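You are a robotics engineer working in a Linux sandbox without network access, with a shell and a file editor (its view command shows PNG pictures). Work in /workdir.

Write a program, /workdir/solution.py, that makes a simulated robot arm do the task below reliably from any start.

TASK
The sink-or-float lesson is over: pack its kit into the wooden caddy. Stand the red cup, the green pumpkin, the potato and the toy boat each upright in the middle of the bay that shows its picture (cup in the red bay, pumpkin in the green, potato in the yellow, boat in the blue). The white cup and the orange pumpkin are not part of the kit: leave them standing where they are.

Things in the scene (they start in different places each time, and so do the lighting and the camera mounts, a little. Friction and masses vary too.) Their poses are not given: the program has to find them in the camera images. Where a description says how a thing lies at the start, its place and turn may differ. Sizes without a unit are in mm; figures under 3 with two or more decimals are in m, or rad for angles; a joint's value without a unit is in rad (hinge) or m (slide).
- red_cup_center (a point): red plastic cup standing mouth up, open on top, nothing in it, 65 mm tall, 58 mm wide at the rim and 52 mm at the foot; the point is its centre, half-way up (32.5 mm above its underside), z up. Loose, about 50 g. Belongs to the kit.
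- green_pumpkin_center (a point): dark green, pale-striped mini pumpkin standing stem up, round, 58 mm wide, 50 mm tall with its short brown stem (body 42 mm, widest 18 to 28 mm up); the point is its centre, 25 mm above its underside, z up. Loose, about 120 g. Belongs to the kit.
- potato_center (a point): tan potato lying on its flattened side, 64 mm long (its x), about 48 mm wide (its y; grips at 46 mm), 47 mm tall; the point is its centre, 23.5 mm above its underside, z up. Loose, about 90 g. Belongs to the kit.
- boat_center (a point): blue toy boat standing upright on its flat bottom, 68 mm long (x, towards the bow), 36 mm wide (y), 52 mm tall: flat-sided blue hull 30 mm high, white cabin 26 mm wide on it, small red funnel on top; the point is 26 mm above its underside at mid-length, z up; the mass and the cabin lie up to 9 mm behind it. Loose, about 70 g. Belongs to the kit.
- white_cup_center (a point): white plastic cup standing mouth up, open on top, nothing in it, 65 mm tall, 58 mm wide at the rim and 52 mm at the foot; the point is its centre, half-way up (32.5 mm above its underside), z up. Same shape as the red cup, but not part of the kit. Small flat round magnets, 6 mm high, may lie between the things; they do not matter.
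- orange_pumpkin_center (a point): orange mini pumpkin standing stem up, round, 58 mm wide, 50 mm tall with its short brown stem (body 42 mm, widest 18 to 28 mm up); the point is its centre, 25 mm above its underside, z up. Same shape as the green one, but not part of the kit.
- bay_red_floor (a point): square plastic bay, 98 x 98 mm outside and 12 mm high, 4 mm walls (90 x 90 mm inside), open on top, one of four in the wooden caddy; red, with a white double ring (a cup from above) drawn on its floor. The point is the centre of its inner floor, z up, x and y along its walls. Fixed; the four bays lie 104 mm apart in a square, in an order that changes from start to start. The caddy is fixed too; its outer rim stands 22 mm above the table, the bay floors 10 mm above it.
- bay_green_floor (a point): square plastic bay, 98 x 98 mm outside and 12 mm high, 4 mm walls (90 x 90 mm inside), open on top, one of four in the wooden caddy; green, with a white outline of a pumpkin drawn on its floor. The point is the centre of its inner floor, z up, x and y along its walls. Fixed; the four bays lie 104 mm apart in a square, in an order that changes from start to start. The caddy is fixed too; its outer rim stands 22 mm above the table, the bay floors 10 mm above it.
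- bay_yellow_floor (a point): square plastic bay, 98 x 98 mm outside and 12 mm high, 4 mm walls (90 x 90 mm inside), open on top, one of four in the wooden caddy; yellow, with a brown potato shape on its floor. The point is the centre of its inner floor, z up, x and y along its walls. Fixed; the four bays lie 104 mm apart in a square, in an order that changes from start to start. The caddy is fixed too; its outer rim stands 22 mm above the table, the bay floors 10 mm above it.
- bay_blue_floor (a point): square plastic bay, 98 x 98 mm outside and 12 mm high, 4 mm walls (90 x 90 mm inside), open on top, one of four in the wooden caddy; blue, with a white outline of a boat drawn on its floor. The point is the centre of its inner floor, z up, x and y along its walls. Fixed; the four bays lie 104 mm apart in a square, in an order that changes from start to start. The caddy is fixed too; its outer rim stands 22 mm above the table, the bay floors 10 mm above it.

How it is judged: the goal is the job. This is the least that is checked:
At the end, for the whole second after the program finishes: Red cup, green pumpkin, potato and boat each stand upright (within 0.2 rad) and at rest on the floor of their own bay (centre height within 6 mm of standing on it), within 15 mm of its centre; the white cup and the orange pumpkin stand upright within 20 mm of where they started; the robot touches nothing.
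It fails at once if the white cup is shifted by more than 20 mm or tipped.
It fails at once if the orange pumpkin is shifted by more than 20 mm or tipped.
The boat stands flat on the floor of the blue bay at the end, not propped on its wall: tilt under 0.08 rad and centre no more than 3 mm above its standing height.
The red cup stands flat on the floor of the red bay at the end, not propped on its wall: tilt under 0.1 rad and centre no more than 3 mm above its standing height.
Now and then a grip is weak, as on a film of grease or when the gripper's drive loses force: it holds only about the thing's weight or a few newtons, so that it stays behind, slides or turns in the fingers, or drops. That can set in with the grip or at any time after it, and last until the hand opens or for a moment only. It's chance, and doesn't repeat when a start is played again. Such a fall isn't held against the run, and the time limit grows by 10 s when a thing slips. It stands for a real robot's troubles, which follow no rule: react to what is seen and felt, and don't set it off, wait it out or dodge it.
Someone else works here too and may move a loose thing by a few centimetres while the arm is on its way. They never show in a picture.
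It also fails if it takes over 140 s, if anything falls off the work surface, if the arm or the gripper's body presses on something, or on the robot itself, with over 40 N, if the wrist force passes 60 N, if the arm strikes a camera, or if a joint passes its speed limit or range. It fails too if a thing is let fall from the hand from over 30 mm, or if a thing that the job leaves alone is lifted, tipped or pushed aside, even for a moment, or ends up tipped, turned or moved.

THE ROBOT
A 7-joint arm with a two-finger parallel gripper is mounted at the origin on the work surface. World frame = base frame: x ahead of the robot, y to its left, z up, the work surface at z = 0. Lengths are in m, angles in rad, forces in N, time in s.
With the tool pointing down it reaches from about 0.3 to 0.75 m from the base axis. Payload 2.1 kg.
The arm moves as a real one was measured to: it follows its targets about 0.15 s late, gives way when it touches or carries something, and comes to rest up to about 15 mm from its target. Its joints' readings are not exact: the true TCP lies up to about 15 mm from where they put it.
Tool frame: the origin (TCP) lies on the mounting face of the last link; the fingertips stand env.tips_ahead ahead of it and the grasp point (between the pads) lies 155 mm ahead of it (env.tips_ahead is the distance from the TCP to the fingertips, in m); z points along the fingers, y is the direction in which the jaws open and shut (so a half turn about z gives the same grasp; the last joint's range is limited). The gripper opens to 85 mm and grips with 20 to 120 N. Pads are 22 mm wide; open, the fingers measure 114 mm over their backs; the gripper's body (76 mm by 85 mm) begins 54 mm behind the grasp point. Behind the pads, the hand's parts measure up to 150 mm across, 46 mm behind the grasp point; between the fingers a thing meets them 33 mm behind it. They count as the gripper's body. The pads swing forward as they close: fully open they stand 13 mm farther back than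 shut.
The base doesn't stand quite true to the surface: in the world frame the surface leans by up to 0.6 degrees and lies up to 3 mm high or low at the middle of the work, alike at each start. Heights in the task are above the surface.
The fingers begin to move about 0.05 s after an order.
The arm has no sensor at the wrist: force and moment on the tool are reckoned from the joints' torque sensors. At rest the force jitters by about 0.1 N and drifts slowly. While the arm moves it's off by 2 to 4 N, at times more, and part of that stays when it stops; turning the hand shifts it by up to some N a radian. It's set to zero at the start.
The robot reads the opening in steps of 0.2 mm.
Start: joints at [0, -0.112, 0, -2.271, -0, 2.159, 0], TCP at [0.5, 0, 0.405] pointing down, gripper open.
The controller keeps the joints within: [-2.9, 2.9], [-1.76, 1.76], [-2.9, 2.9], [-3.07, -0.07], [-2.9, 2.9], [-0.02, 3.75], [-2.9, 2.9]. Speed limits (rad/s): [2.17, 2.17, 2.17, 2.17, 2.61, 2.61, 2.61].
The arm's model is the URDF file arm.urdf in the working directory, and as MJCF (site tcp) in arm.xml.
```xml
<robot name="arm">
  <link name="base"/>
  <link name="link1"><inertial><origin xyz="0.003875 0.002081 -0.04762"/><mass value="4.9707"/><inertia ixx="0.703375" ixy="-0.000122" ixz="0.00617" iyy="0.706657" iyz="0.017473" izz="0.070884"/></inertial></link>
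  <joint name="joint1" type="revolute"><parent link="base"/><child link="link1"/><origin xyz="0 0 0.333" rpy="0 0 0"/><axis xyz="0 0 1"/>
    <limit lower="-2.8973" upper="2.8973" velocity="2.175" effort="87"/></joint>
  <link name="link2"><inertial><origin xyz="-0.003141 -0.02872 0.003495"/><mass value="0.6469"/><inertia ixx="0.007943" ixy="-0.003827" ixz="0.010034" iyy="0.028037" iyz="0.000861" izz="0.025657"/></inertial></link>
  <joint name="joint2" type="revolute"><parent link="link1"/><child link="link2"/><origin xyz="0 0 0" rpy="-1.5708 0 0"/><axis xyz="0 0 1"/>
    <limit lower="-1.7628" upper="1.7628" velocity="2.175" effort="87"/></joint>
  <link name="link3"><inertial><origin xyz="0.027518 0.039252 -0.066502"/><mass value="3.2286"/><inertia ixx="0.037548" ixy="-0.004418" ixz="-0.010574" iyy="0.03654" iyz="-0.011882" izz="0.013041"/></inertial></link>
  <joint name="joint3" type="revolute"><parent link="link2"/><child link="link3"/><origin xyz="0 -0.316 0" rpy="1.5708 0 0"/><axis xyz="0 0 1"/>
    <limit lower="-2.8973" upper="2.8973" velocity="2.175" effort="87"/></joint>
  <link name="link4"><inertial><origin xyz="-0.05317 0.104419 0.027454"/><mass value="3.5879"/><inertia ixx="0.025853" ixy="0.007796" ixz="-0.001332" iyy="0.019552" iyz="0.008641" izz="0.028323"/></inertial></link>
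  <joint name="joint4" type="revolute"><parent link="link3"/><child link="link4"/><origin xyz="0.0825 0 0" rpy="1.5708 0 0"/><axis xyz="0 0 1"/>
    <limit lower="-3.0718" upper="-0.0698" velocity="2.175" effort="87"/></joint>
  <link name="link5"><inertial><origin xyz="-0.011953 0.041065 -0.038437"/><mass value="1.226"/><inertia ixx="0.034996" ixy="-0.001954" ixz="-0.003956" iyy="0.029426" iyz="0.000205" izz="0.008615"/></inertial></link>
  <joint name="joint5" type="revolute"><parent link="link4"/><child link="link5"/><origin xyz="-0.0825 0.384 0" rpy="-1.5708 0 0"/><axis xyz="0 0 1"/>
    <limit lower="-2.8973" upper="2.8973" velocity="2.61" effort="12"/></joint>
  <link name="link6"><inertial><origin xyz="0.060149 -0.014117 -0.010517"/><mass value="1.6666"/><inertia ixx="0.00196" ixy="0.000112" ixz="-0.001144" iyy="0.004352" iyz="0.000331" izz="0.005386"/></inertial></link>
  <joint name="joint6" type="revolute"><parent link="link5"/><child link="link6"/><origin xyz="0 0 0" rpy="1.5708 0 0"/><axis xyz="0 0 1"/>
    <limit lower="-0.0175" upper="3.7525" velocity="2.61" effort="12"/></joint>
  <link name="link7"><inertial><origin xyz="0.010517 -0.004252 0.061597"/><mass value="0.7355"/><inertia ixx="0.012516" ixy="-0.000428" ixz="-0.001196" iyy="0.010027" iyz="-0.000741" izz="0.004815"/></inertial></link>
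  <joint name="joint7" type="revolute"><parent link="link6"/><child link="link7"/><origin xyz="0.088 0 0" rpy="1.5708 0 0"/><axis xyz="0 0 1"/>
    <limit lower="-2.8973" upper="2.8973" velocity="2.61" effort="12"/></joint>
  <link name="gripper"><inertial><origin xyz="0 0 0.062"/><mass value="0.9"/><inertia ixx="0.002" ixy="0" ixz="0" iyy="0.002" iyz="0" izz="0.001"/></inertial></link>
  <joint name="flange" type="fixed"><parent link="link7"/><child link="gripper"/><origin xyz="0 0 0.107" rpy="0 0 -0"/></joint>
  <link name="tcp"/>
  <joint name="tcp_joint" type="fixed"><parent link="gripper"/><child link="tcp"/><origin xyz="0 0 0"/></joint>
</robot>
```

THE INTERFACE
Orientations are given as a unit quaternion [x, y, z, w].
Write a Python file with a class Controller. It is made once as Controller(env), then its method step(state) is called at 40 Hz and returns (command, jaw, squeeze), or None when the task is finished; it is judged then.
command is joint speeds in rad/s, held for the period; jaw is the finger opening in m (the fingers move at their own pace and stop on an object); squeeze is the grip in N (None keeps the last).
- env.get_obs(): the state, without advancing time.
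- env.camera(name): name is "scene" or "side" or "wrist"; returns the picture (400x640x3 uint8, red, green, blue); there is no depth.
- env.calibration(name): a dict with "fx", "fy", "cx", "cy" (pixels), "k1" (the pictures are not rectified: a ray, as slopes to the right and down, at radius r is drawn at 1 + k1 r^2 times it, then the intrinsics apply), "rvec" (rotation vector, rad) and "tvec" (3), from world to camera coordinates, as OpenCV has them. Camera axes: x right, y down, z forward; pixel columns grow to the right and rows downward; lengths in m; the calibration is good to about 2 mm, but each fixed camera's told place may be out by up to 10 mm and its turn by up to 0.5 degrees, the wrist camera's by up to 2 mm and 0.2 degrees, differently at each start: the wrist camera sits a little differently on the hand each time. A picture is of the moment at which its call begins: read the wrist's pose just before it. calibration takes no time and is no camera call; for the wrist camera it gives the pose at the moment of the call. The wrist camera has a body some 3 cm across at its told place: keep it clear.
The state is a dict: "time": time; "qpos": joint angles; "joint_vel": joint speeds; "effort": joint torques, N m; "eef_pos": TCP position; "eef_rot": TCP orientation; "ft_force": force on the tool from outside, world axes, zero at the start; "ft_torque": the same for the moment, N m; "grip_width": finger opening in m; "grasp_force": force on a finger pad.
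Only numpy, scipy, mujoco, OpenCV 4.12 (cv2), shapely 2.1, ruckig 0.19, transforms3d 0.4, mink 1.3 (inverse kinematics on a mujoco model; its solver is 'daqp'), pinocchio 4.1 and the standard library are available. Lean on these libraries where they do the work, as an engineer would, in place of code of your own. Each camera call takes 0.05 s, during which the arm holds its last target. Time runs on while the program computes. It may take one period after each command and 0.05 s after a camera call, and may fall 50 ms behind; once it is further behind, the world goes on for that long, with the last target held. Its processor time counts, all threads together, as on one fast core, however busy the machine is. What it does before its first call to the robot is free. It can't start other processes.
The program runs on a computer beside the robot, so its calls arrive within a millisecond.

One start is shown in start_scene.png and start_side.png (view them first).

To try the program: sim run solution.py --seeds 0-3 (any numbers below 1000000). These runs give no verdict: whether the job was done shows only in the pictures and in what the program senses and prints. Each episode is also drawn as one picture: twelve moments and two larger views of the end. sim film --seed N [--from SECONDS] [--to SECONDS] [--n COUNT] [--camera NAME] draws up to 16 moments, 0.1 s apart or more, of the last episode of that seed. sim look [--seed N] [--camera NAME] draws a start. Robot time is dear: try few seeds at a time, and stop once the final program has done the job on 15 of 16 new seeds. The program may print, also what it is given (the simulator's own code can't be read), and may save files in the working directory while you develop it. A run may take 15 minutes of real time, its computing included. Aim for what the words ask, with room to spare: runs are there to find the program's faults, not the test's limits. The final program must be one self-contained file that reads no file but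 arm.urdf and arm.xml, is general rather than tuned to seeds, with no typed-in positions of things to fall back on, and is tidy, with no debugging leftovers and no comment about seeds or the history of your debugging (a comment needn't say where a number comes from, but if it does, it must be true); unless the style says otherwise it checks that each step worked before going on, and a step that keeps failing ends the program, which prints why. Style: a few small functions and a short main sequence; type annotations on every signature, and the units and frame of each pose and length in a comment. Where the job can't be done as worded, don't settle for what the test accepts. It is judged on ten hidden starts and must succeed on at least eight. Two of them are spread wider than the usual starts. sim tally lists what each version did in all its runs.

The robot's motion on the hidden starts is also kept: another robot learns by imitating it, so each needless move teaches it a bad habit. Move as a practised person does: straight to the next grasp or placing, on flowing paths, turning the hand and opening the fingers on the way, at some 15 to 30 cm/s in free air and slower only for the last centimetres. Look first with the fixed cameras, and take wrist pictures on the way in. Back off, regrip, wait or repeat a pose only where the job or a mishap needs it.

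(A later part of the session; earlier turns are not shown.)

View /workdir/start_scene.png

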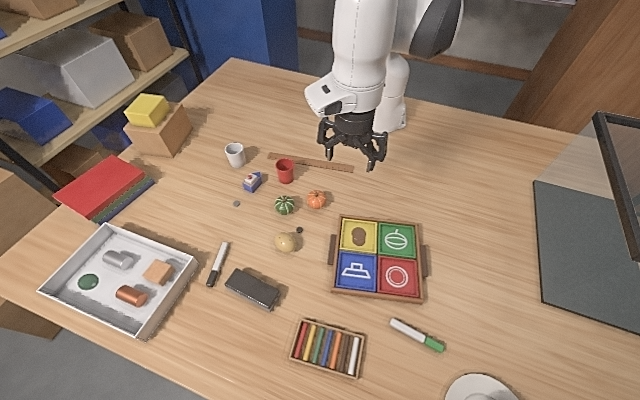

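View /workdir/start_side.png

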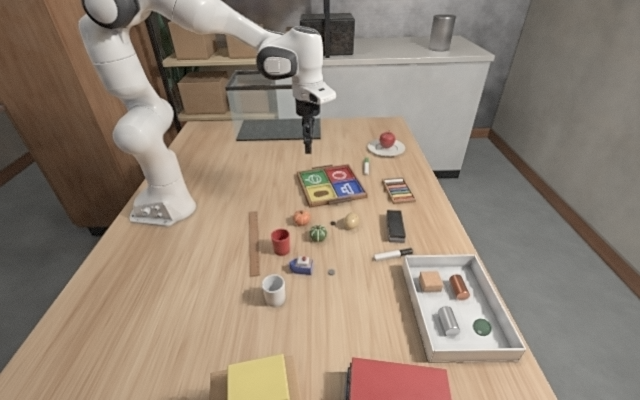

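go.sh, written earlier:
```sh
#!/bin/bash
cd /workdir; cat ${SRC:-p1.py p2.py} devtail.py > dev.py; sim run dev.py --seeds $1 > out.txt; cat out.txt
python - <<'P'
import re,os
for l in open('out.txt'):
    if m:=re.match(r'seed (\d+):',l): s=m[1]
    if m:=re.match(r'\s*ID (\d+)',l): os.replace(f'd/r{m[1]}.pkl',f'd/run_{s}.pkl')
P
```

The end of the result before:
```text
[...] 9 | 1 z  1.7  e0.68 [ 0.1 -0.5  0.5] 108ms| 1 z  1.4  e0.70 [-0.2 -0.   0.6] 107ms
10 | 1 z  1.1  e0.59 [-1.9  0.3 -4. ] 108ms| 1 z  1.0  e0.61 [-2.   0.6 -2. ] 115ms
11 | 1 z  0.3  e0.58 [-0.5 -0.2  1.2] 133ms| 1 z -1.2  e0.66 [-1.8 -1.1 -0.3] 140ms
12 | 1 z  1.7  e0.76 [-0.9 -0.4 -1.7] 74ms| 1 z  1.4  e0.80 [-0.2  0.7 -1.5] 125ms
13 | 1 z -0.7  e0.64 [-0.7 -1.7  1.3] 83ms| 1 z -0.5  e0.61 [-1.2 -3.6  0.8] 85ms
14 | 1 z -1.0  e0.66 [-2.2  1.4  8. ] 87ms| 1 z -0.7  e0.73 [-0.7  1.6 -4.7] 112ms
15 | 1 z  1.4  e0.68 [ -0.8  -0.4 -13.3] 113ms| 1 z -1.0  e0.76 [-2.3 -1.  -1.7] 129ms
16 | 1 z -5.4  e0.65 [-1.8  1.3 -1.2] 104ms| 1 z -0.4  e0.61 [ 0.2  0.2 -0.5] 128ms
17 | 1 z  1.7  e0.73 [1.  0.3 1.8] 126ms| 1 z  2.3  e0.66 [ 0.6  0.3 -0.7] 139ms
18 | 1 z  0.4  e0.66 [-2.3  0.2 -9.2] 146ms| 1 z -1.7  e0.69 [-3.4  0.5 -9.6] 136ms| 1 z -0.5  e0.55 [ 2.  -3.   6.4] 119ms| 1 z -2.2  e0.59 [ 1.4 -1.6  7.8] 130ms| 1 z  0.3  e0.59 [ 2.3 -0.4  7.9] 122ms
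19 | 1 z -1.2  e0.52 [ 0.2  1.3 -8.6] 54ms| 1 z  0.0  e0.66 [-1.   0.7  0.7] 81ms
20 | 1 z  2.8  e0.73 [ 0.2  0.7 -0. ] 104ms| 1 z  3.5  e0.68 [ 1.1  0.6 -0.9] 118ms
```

```bash
cd /workdir; cat -n solution.py | sed -n 1,430p
```

```bash
cd /workdir; cat -n solution.py | sed -n 431,900p
```

```bash
cd /workdir; cat t9.py; cat devtail.py; cat go.sh; ls d | head -100
```

```text
     1	"""Pack the sink-or-float kit into its caddy.
     2	
     3	The fixed cameras give the layout. Wrist pictures taken on the way in give each grasp and each placing, and one
     4	taken on the way out checks the result.
     5	
     6	Lengths are in m, angles in rad, forces in N and times in s. Poses are in the world (base) frame unless a comment
     7	says otherwise. A thing's pose is [x, y, z, yaw] of the middle of its underside. The hand's pose is [x, y, z, yaw]
     8	of the grasp point, with the fingers pointing down.
     9	"""
    10	import itertools
    11	from collections import deque
    12	from dataclasses import dataclass, field
    13	from typing import Any, Generator, Iterable, Iterator, Sequence
    14	
    15	import cv2
    16	import mink
    17	import mujoco
    18	import numpy as np
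    19	import ruckig
    20	import shapely
    21	from scipy import ndimage
    22	from scipy.optimize import least_squares
    23	from scipy.spatial.transform import Rotation
    24	
    25	cv2.setNumThreads(1)
    26	
    27	Array = np.ndarray
    28	Command = tuple[Array, float, float]  # joint speeds (rad/s), finger opening (m), squeeze (N)
    29	Steps = Generator[Command, None, Any]
    30	Obstacle = tuple[shapely.Geometry, float]  # m: outline on the table, z of the top
    31	
    32	PERIOD = 0.025  # s
    33	GRASP_AHEAD = 0.155  # m, TCP to grasp point
    34	TIPS_AHEAD = 0.0184  # m, grasp point to the tips of the shut fingers
    35	MAX_OPENING = 0.085  # m
    36	SQUEEZE = 40.0  # N
    37	CRUISE, HOVER = 0.125, 0.09  # m above the table: the empty hand on its way, and before it dips round a thing
    38	REACH = (0.28, 0.78)  # m from the base axis: where things are looked for
    39	BAY_FLOOR, CADDY_RIM = 0.010, 0.022  # m above the table
    40	BAY_COLOURS = ("red", "green", "yellow", "blue")
    41	CENTRED = 0.011  # m from the middle of a bay
    42	MAX_MISHAPS = 3  # per thing
    43	
    44	
    45	class Mishap(Exception):
    46	    """A step did not work, but can be tried again."""
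    47	
    48	
    49	class Failure(Exception):
    50	    """The job cannot go on."""
    51	
    52	
    53	# ---------------------------------------------------------------- shapes
    54	
    55	
    56	def turn(yaw: float) -> Array:
    57	    """Rotation matrix about z."""
    58	    c, s = np.cos(yaw), np.sin(yaw)
    59	    return np.array([[c, -s, 0], [s, c, 0], [0, 0, 1]])
    60	
    61	
    62	def posed(shape: Array, pose: Array) -> Array:
    63	    """World points (m) of a shape (m, own frame) that stands at a pose."""
    64	    return shape @ turn(pose[3]).T + pose[:3]
    65	
    66	
    67	def apart(a: Array, b: Array) -> float:
    68	    """Distance (m) between two places, seen from above."""
    69	    return float(np.hypot(a[0] - b[0], a[1] - b[1]))
    70	
    71	
    72	def lathe(profile: Iterable[tuple[float, float]], stretch: float = 1.0) -> Array:
    73	    """Points (m, own frame) of a round body from (radius, height) pairs, stretched along its x."""
    74	    t = np.linspace(0, 2 * np.pi, 24, endpoint=False)
    75	    return np.vstack([np.c_[stretch * r * np.cos(t), r * np.sin(t), np.full_like(t, z)] for r, z in profile])
    76	
    77	
    78	def prism(corners: Iterable[Sequence[float]], heights: Sequence[float]) -> Array:
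    79	    """Points (m, own frame) of an outline repeated at the given heights."""
    80	    return np.array([(x, y, z) for x, y in corners for z in heights])
    81	
    82	
    83	# Shapes in m, each in its own frame.
    84	SQUARE = prism([(1, 1), (-1, 1), (-1, -1), (1, -1)], (0,))
    85	BAY = 0.049 * SQUARE + (0, 0, CADDY_RIM)
    86	BAY_PLACES = 0.052 * SQUARE
    87	CUP_RIM = lathe([(0.029, 0.065)])
    88	CUP = np.vstack([lathe([(0.026, 0.0)]), CUP_RIM])
    89	PUMPKIN = lathe([(0.015, 0.0), (0.0235, 0.007), (0.0284, 0.018), (0.0284, 0.028), (0.0235, 0.036), (0.014, 0.042)])
    90	POTATO = lathe([(0.024 * np.cos(t), 0.0235 * (1 + np.sin(t))) for t in np.linspace(-1.2, 1.2, 9)], 64 / 48)
    91	HULL = prism([(-0.034, -0.018), (0.015, -0.018), (0.0335, 0), (0.015, 0.018), (-0.034, 0.018)], (0, 0.030))
    92	DECK = prism(itertools.product((-0.031, 0.014), (-0.015, 0.015)), (0.031,))
    93	CABIN = prism(itertools.product((-0.024, 0.006), (-0.013, 0.013)), (0.044,))
    94	
    95	
    96	@dataclass(eq=False)
    97	class Thing:
    98	    """A loose thing: what is known of it beforehand, and where it was last seen."""
    99	
   100	    name: str
   101	    colour: str
   102	    shape: Array  # m, own frame: points of its convex hull
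   103	    height: float  # m
   104	    width: float  # m, between the pads
   105	    bay: str | None = None  # colour of its bay, if it belongs to the kit
   106	    hold: tuple[float, float, float] = (0, 0, 0.030)  # m, own frame: the grasp point
   107	    oblong: bool = False  # gripped across its y only
   108	    crown: Array | None = None  # m, own frame: the part whose edge stands out against its own bay
   109	    marks: Sequence[tuple[float, float, float]] = ()  # m, own frame: reddish spots on top (stem, funnel, eyes)
   110	    pose: Array = field(default_factory=lambda: np.zeros(4))
   111	    packed: bool = False
   112	    mishaps: int = 0
   113	
   114	    def points(self) -> Array:
   115	        """World points (m) of its shape."""
   116	        return posed(self.shape, self.pose)
   117	
   118	    def footprint(self) -> shapely.Geometry:
   119	        """Its outline on the table (m)."""
   120	        return shapely.multipoints(self.points()[:, :2]).convex_hull
   121	
   122	
   123	def make_things() -> list[Thing]:
   124	    """The six things, the easiest to recognise first."""
   125	    return [
   126	        Thing("red cup", "red", CUP, 0.065, 0.057, "red", (0, 0, 0.052), crown=CUP_RIM),
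   127	        Thing("green pumpkin", "green", PUMPKIN, 0.050, 0.057, "green", crown=PUMPKIN, marks=[(0, 0, 0.049)]),
   128	        Thing("orange pumpkin", "orange", PUMPKIN, 0.050, 0.057),
   129	        Thing("white cup", "white", CUP, 0.065, 0.057),
   130	        Thing("boat", "boat", np.vstack([HULL, CABIN]), 0.052, 0.036, "blue", (-0.006, 0, 0.030), oblong=True,
   131	              crown=np.vstack([DECK, CABIN]), marks=[(-0.011, 0, 0.051)]),
   132	        Thing("potato", "tan", POTATO, 0.047, 0.046, "yellow", oblong=True,
   133	              crown=POTATO, marks=[(-0.014, -0.007, 0.0435), (0.014, 0.007, 0.0435)]),
   134	    ]
   135	
   136	
   137	@dataclass
   138	class Caddy:
   139	    """The pose of the caddy's middle on the table, and where each bay lies in it."""
   140	
   141	    pose: Array
   142	    bays: dict[str, Array]  # m, caddy frame
   143	
   144	    def floor(self, colour: str) -> Array:
   145	        """World position (m) of the middle of a bay's floor."""
   146	        return posed(self.bays[colour] + (0, 0, BAY_FLOOR), self.pose)
   147	
   148	    def rim(self, colour: str) -> Array:
   149	        """World points (m) of a bay's top corners."""
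   150	        return posed(BAY + self.bays[colour], self.pose)
   151	
   152	    def holds(self, place: Array) -> bool:
   153	        """Whether a place (m) lies over the bays."""
   154	        return bool(abs((place[:3] - self.pose[:3]) @ turn(self.pose[3]))[:2].max() < 0.1)
   155	
   156	    def footprint(self) -> shapely.Geometry:
   157	        """Its outline on the table (m), allowing for a handle on every side."""
   158	        sizes = ((0.112, 0.112, 0), (0.128, 0.047, 0), (0.047, 0.128, 0))
   159	        return shapely.union_all(shapely.polygons([posed(SQUARE * size, self.pose)[:, :2] for size in sizes]))
   160	
   161	
   162	def hand_parts(state: dict[str, Any]) -> list[Array]:
   163	    """World points (m) of convex bodies that cover the fingers and their linkages."""
   164	    half = state["grip_width"] / 2
   165	    tip = GRASP_AHEAD + TIPS_AHEAD - 0.013 * (state["grip_width"] / MAX_OPENING) ** 3
   166	    root = tip - 0.04  # this and the corners below: m, tool frame
   167	    finger = [(0.0115, half, tip), (0.0115, half + 0.008, tip), (0.0115, half, root), (0.012, half + 0.018, root)]
   168	    linkage = [(0.014, half + 0.003, root), (0.014, half + 0.034, root), (0.016, 0.07, 0.1), (0.02, 0.8 * half, 0.1)]
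   169	    tool = Rotation.from_quat(state["eef_rot"])
   170	    return [tool.apply([(face * x, side * y, z) for x, y, z in part for face in (-1, 1)]) + state["eef_pos"]
   171	            for part in (finger, linkage) for side in (-1, 1)]
   172	
   173	
   174	# ---------------------------------------------------------------- seeing
   175	
   176	LOG_LEVEL = np.log(np.arange(256, dtype=np.float32) + 4)
   177	COMPASS = np.array([(np.cos(t), np.sin(t)) for t in np.linspace(0, 2 * np.pi, 36, endpoint=False)])
   178	CELL = 0.004  # m
   179	GRID = np.dstack(np.meshgrid(np.arange(0.1, 0.9, CELL), np.arange(-0.7, 0.7, CELL), indexing="ij"))  # m, x and y
   180	IN_REACH = (np.linalg.norm(GRID, axis=-1) > REACH[0]) & (np.linalg.norm(GRID, axis=-1) < REACH[1])
   181	
   182	
   183	def disc(radius: int) -> Array:
   184	    """A round kernel; the radius is in pixels."""
   185	    return cv2.getStructuringElement(cv2.MORPH_ELLIPSE, (2 * radius + 1,) * 2)
   186	
   187	
   188	def box(side: float) -> Array:
   189	    """A square kernel; the side is in pixels."""
   190	    return np.ones((2 * round(side / 2) + 1,) * 2, np.uint8)
   191	
   192	
   193	def sample(image: Array, pixels: Array) -> Array:
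   194	    """An image's values at pixels (x, y), or at the nearest ones inside it."""
   195	    x, y = np.moveaxis(np.clip(pixels.round().astype(int), 0, np.array(image.shape[1::-1]) - 1), -1, 0)
   196	    return image[y, x]
   197	
   198	
   199	class View:
   200	    """One picture with its calibration. Colours are log ratios, taken relative to the table's wood."""
   201	
   202	    def __init__(self, image: Array, calibration: dict[str, Any], hand: list[Array], close: bool) -> None:
   203	        self.cal, self.hand, self.close = calibration, hand, close  # close: taken by the wrist camera
   204	        self.rotation = cv2.Rodrigues(np.asarray(calibration["rvec"], float))[0]
   205	        self.eye = -self.rotation.T @ calibration["tvec"]  # m
   206	        self.table_scale = calibration["fx"] * -self.rotation[2, 2] / self.eye[2]  # pixels per m, mid-picture
   207	        red, green, blue = cv2.split(cv2.LUT(cv2.GaussianBlur(image, (3, 3), 0), LOG_LEVEL))
   208	        channels = (red - green, green - blue, green)
   209	        rg, gb, level = (c[::5, ::5] for c in channels)
   210	        wood = (abs(rg - 0.18) < 0.09) & (abs(gb - 0.22) < 0.11) & (level > 4.4)
   211	        usual = [np.median(c[wood] if wood.any() else c) for c in (rg, gb, level)]
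   212	        self.rg, self.gb, self.light = (c - u for c, u in zip(channels, usual))
   213	        self.sallow = self.gb - self.rg * (usual[1] / max(usual[0], 0.1))  # zero for wood, lit or shaded
   214	        self.glaring = image[..., 0] > 243
   215	
   216	    def project(self, points: Array) -> Array:
   217	        """Pixels of world points (m)."""
   218	        cal = self.cal
   219	        seen = points @ self.rotation.T + cal["tvec"]
   220	        slopes = seen[..., :2] / np.maximum(seen[..., 2:], 1e-3)
   221	        slopes = slopes * (1 + cal["k1"] * np.minimum((slopes**2).sum(-1, keepdims=True), 2))
   222	        return slopes * (cal["fx"], cal["fy"]) + (cal["cx"], cal["cy"])
   223	
   224	    def rays(self, pixels: Array) -> Array:
   225	        """World directions in which pixels look."""
   226	        cal = self.cal
   227	        slopes = (pixels - (cal["cx"], cal["cy"])) / (cal["fx"], cal["fy"])
   228	        slopes = slopes / (1 + cal["k1"] * (slopes**2).sum(-1, keepdims=True))
   229	        return np.c_[slopes, np.ones(len(slopes))] @ self.rotation
   230	
   231	    def scale(self, point: Array) -> float:
   232	        """Pixels per m at a world point (m)."""
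   233	        return self.cal["fx"] / max(self.rotation[2] @ point + self.cal["tvec"][2], 0.05)
   234	
   235	    def shows(self, point: Array) -> bool:
   236	        """Whether a world point (m) falls inside the picture."""
   237	        pixel = self.project(point)
   238	        return bool(np.all((pixel > 0) & (pixel < self.light.shape[::-1])))
   239	
   240	    def mask(self, colour: str) -> Array:
   241	        """The pixels that have a colour."""
   242	        rg, gb, sallow, light = self.rg, self.gb, self.sallow, self.light
   243	        match colour:
   244	            case "red":
   245	                found = (rg > 0.15) & (gb < 0.2 * rg - 0.05)
   246	            case "orange":
   247	                found = (rg > 0.13) & (gb > 0.2 * rg - 0.01) & (light > -0.9)
   248	            case "green":
   249	                found = (rg < -0.14) & (sallow > 0.14) & (gb < 0.075 - 0.5 * rg)
   250	            case "yellow":
   251	                found = (rg > -0.18) & (sallow > 0.1) & (gb > 0.04) & (light > -0.8)
   252	            case "blue":
   253	                found = (gb < -0.27) & (rg < 0.05) & (light > -1.6)
   254	            case "boat":  # the hull, its sides that mirror the table, and the white cabin
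   255	                hull = cv2.morphologyEx(self.mask("blue"), cv2.MORPH_OPEN, np.ones((2, 2), np.uint8))
   256	                near, around = (cv2.dilate(hull, box(2 + size * self.table_scale)) > 0 for size in (0.008, 0.05))
   257	                found = (gb < -0.09) & (rg < 0.05) & (near & (light > -1.6) | around & (light > -0.3))
   258	            case "white":
   259	                found = (rg < -0.065) & (gb < -0.08) & (gb > -0.3) & (sallow < 0.15) & (light > -0.55)
   260	            case _:  # grey, from white to black
   261	                found = (rg < -0.065) & (gb < -0.08) | (light < -0.9)
   262	        return found.view(np.uint8)
   263	
   264	    def tan(self) -> Array:
   265	        """How much yellower each pixel is than the wood round it, where it could be the potato's."""
   266	        sallow, step = cv2.blur(self.sallow, (3, 3)), max(1, round(0.012 * self.table_scale))
   267	        coarse = sallow[::step, ::step]
   268	        wood = cv2.medianBlur(np.where(abs(coarse) < 0.08, 1000 * coarse + 128, 128).astype(np.uint8), 15)
   269	        wood = cv2.resize((wood.astype(np.float32) - 128) / 1000, sallow.shape[::-1])
   270	        likely = (self.rg > -0.12) & (self.gb > -0.04) & (self.light > -0.9) & (sallow < 0.22)
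   271	        likely &= (~self.glaring | (self.gb > 0.02)) & (cv2.dilate(self.mask("green"), disc(3)) == 0)
   272	        return (sallow - wood) * likely
   273	
   274	    def silhouettes(self, bodies: Iterable[Array], margin: float) -> Array:
   275	        """The pixels that convex bodies (world points, m) cover, widened by a margin (m)."""
   276	        covered = np.zeros(self.light.shape, np.uint8)
   277	        for points in bodies:
   278	            hull = cv2.convexHull(self.project(points).clip(-5000, 5000).round().astype(np.int32))
   279	            cv2.fillConvexPoly(covered, hull, 1)
   280	            cv2.polylines(covered, [hull], True, 1, 1 + round(2 * margin * self.scale(points.mean(0))))
   281	        return covered
   282	
   283	    def hidden(self, bodies: list[Array]) -> Array:
   284	        """The pixels hidden by the hand or by bodies (world points, m)."""
   285	        return self.silhouettes(bodies, 0.007) | self.silhouettes(self.hand, 0.002)
   286	
   287	    def from_above(self, mask: Array, height: float) -> Array:
   288	        """A mask laid on the table grid, as if all it shows were at one height (m)."""
   289	        pixels = self.project(np.dstack([GRID, np.full(GRID.shape[:2], height)])).astype(np.float32)
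   290	        return cv2.remap(mask.astype(np.float32), pixels, None, cv2.INTER_LINEAR)
   291	
   292	
   293	@dataclass
   294	class Outline:
   295	    """How far a shape reaches in a picture, in each direction in which its edge is in plain sight."""
   296	
   297	    view: View
   298	    shape: Array  # m, own frame
   299	    directions: Array
   300	    reach: Array  # pixels
   301	
   302	    def misfit(self, pose: Array) -> Array:
   303	        """Pixels by which the shape at a pose would reach too far."""
   304	        return (self.view.project(posed(self.shape, pose)) @ self.directions.T).max(0) - self.reach
   305	
   306	
   307	@dataclass
   308	class BayEdge:
   309	    """Lines of sight through points on the outer edge of a bay's colour, which spills into the gaps beside it."""
   310	
   311	    view: View
   312	    middle: Array  # m, caddy frame
   313	    rays: Array
   314	
   315	    def misfit(self, pose: Array) -> Array:
   316	        """Pixels by which the bay would reach too far if the caddy stood at a pose."""
   317	        hits = self.view.eye + self.rays * ((pose[2] + CADDY_RIM - self.view.eye[2]) / self.rays[:, 2:])
   318	        local = (hits - pose[:3]) @ turn(pose[3]) - self.middle + 0.0005 * np.sign(self.middle)
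   319	        return (0.0501 - abs(local[:, :2]).max(1)) * self.view.table_scale
   320	
   321	
   322	def fit(edges: Sequence[Outline | BayEdge], guess: Array, doubt: Sequence[float]) -> tuple[Array, float]:
   323	    """The pose that best explains edges, and the share of them that it explains.
   324	
   325	    doubt is how far [x, y, z, yaw] may be from the guess. Blur may fatten or thin all edges alike by a pixel or so.
   326	    """
   327	    doubt = np.append(doubt, 0.6)
   328	
   329	    def residuals(step: Array) -> Array:
   330	        change = step * doubt
   331	        misfit = np.concatenate([edge.misfit(guess + change[:4]) for edge in edges]) + change[4]
   332	        return np.append(np.sign(misfit) * np.sqrt(np.log1p(misfit**2)), step)
   333	
   334	    best = least_squares(residuals, np.zeros(5), method="lm", ftol=1e-3, max_nfev=90)
   335	    return guess + (best.x * doubt)[:4], float(np.mean(abs(best.fun[:-5]) < 1.4))
   336	
   337	
   338	def find_caddy(views: list[View]) -> Caddy:
   339	    """Search the table for four coloured squares, in any order and at any turn."""
   340	    filled = {}
   341	    for colour in BAY_COLOURS:
   342	        seen = np.mean([view.from_above(view.mask(colour), CADDY_RIM) for view in views], 0)
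   343	        filled[colour] = (cv2.blur(seen, (19, 19)) * IN_REACH)[::2, ::2]
   344	    best_score, caddy = 1.8, None
   345	    for yaw in np.linspace(-np.pi / 4, np.pi / 4, 12, endpoint=False):
   346	        shifts = np.round(-(BAY_PLACES @ turn(yaw).T)[:, :2] / (2 * CELL)).astype(int)
   347	        moved = {colour: [np.roll(filled[colour], shift, (0, 1)) for shift in shifts] for colour in BAY_COLOURS}
   348	        for order in itertools.permutations(BAY_COLOURS):
   349	            score = sum(moved[colour][i] for i, colour in enumerate(order))
   350	            cell = np.unravel_index(score.argmax(), score.shape)
   351	            if score[cell] > best_score:
   352	                best_score = score[cell]
   353	                caddy = Caddy(np.r_[GRID[::2, ::2][cell], 0, yaw], dict(zip(order, BAY_PLACES)))
   354	    if caddy is None:
   355	        raise Failure("the caddy is not in sight")
   356	    refine_caddy(views[0], caddy, [], 1e-5)
   357	    return caddy
   358	
   359	
   360	def refine_caddy(view: View, caddy: Caddy, bodies: list[Array], z_doubt: float) -> bool:
   361	    """Correct the caddy's pose from its bays' edges, leaving out what bodies (world points, m) hide."""
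   362	    hidden = view.hidden(bodies)
   363	    blocked = cv2.dilate(hidden, disc(3), borderType=cv2.BORDER_CONSTANT, borderValue=1)
   364	    edges = []
   365	    for colour, middle in caddy.bays.items():
   366	        mask = cv2.morphologyEx(view.mask(colour), cv2.MORPH_OPEN, disc(1)) & ~hidden
   367	        mask &= view.silhouettes([caddy.rim(colour)], 0.03)
   368	        if contours := cv2.findContours(mask, cv2.RETR_EXTERNAL, cv2.CHAIN_APPROX_NONE)[0]:
   369	            pixels = max(contours, key=cv2.contourArea)[:: 1 + int(0.005 * view.table_scale), 0]
   370	            edges.append(BayEdge(view, middle, view.rays(pixels[sample(blocked, pixels) == 0])))
   371	    if sum(len(edge.rays) for edge in edges) < 40:
   372	        return False
   373	    pose, explained = fit(edges, caddy.pose, (0.01, 0.01, z_doubt, 0.03))
   374	    if explained < 0.45:
   375	        return False
   376	    caddy.pose = pose
   377	    return True
   378	
   379	
   380	def pixels_of(view: View, thing: Thing, hidden: Array, search: float) -> Array:
   381	    """The pixels of a thing's colour. The potato's is faint, so it is cut at about half its peak within search (m)."""
   382	    if thing.colour != "tan":
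   383	        return view.mask(thing.colour) & ~hidden
   384	    tan, scale = view.tan() * (hidden == 0), view.scale(thing.pose[:3])
   385	    nearby = view.silhouettes([thing.points()], search / 2) > 0
   386	    peak = cv2.blur(tan, box(0.025 * scale).shape)[nearby].max(initial=0.03)
   387	    return cv2.morphologyEx((tan > 0.42 * peak).view(np.uint8), cv2.MORPH_OPEN, disc(max(1, round(0.002 * scale))))
   388	
   389	
   390	def trace(view: View, shape: Array, pose: Array, mask: Array, hidden: Array, search: float) -> Outline | None:
   391	    """Outline the blob of a mask that best matches a shape expected within search (m) of a pose."""
   392	    points = posed(shape, pose)
   393	    expected, scale = view.project(points), view.scale(points.mean(0))
   394	    low = np.maximum(expected.min(0) - search * scale, 0).astype(int)
   395	    high = np.minimum(expected.max(0) + search * scale, mask.shape[::-1]).astype(int)
   396	    if np.any(high - low < 8):
   397	        return None
   398	    window = np.s_[low[1]:high[1], low[0]:high[0]]
   399	    area = cv2.contourArea(cv2.convexHull(expected.astype(np.float32)))
   400	
   401	    def merit(contour: Array) -> float:
   402	        share = cv2.contourArea(contour) / area
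   403	        astray = np.linalg.norm(contour[:, 0].mean(0) + low - expected.mean(0)) / (scale * (search + 0.02))
   404	        return min(share, 1 / max(share, 1e-6)) / (1 + astray**2)
   405	
   406	    joined = cv2.dilate(mask[window], box(0.003 * scale))
   407	    best = max(cv2.findContours(joined, cv2.RETR_EXTERNAL, cv2.CHAIN_APPROX_NONE)[0], key=merit, default=None)
   408	    if best is None or merit(best) < 0.08:
   409	        return None
   410	    blob = mask[window] & cv2.drawContours(np.zeros_like(joined), [best], 0, 1, cv2.FILLED)
   411	    edge = np.vstack(cv2.findContours(blob, cv2.RETR_EXTERNAL, cv2.CHAIN_APPROX_NONE)[0])[:, 0]
   412	    blocked = cv2.dilate(hidden[window], disc(2), borderType=cv2.BORDER_CONSTANT, borderValue=1)
   413	    along = (edge + low) @ COMPASS.T
   414	    plain = along[sample(blocked, edge) > 0].max(0, initial=-np.inf) < along.max(0) - 1
   415	    return Outline(view, shape, COMPASS[plain], along.max(0)[plain]) if plain.sum() >= 20 else None
   416	
   417	
   418	def refine_thing(view: View, thing: Thing, alike: list[Array], z_doubt: float, search: float = 0.07) -> bool:
   419	    """Correct a thing's pose from its outline, within search (m) of where it was, ignoring alike bodies."""
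   420	    shape, enough = (CUP_RIM, 0.5) if thing.colour == "white" else (thing.shape, 0.7)  # white walls mirror the table
   421	    hidden = view.hidden(alike)
   422	    outline = trace(view, shape, thing.pose, pixels_of(view, thing, hidden, search), hidden, search)
   423	    if outline is None:
   424	        return False
   425	    start = fit([outline], thing.pose, (0.05, 0.05, 1e-4, 1e-3))[0]
   426	    turnable = thing.oblong and (len(outline.reach) >= 28 or not view.close)
   427	    doubt = (0.05, 0.05, z_doubt, 1.0 if turnable else 0.03)
   428	    fits = [fit([outline], start, doubt)]
   429	    if turnable and (fits[0][1] < 0.9 or not view.close):
   430	        fits += [fit([outline], start + (0, 0, 0, yaw), doubt) for yaw in np.arange(1, 6) * np.pi / 3]
```

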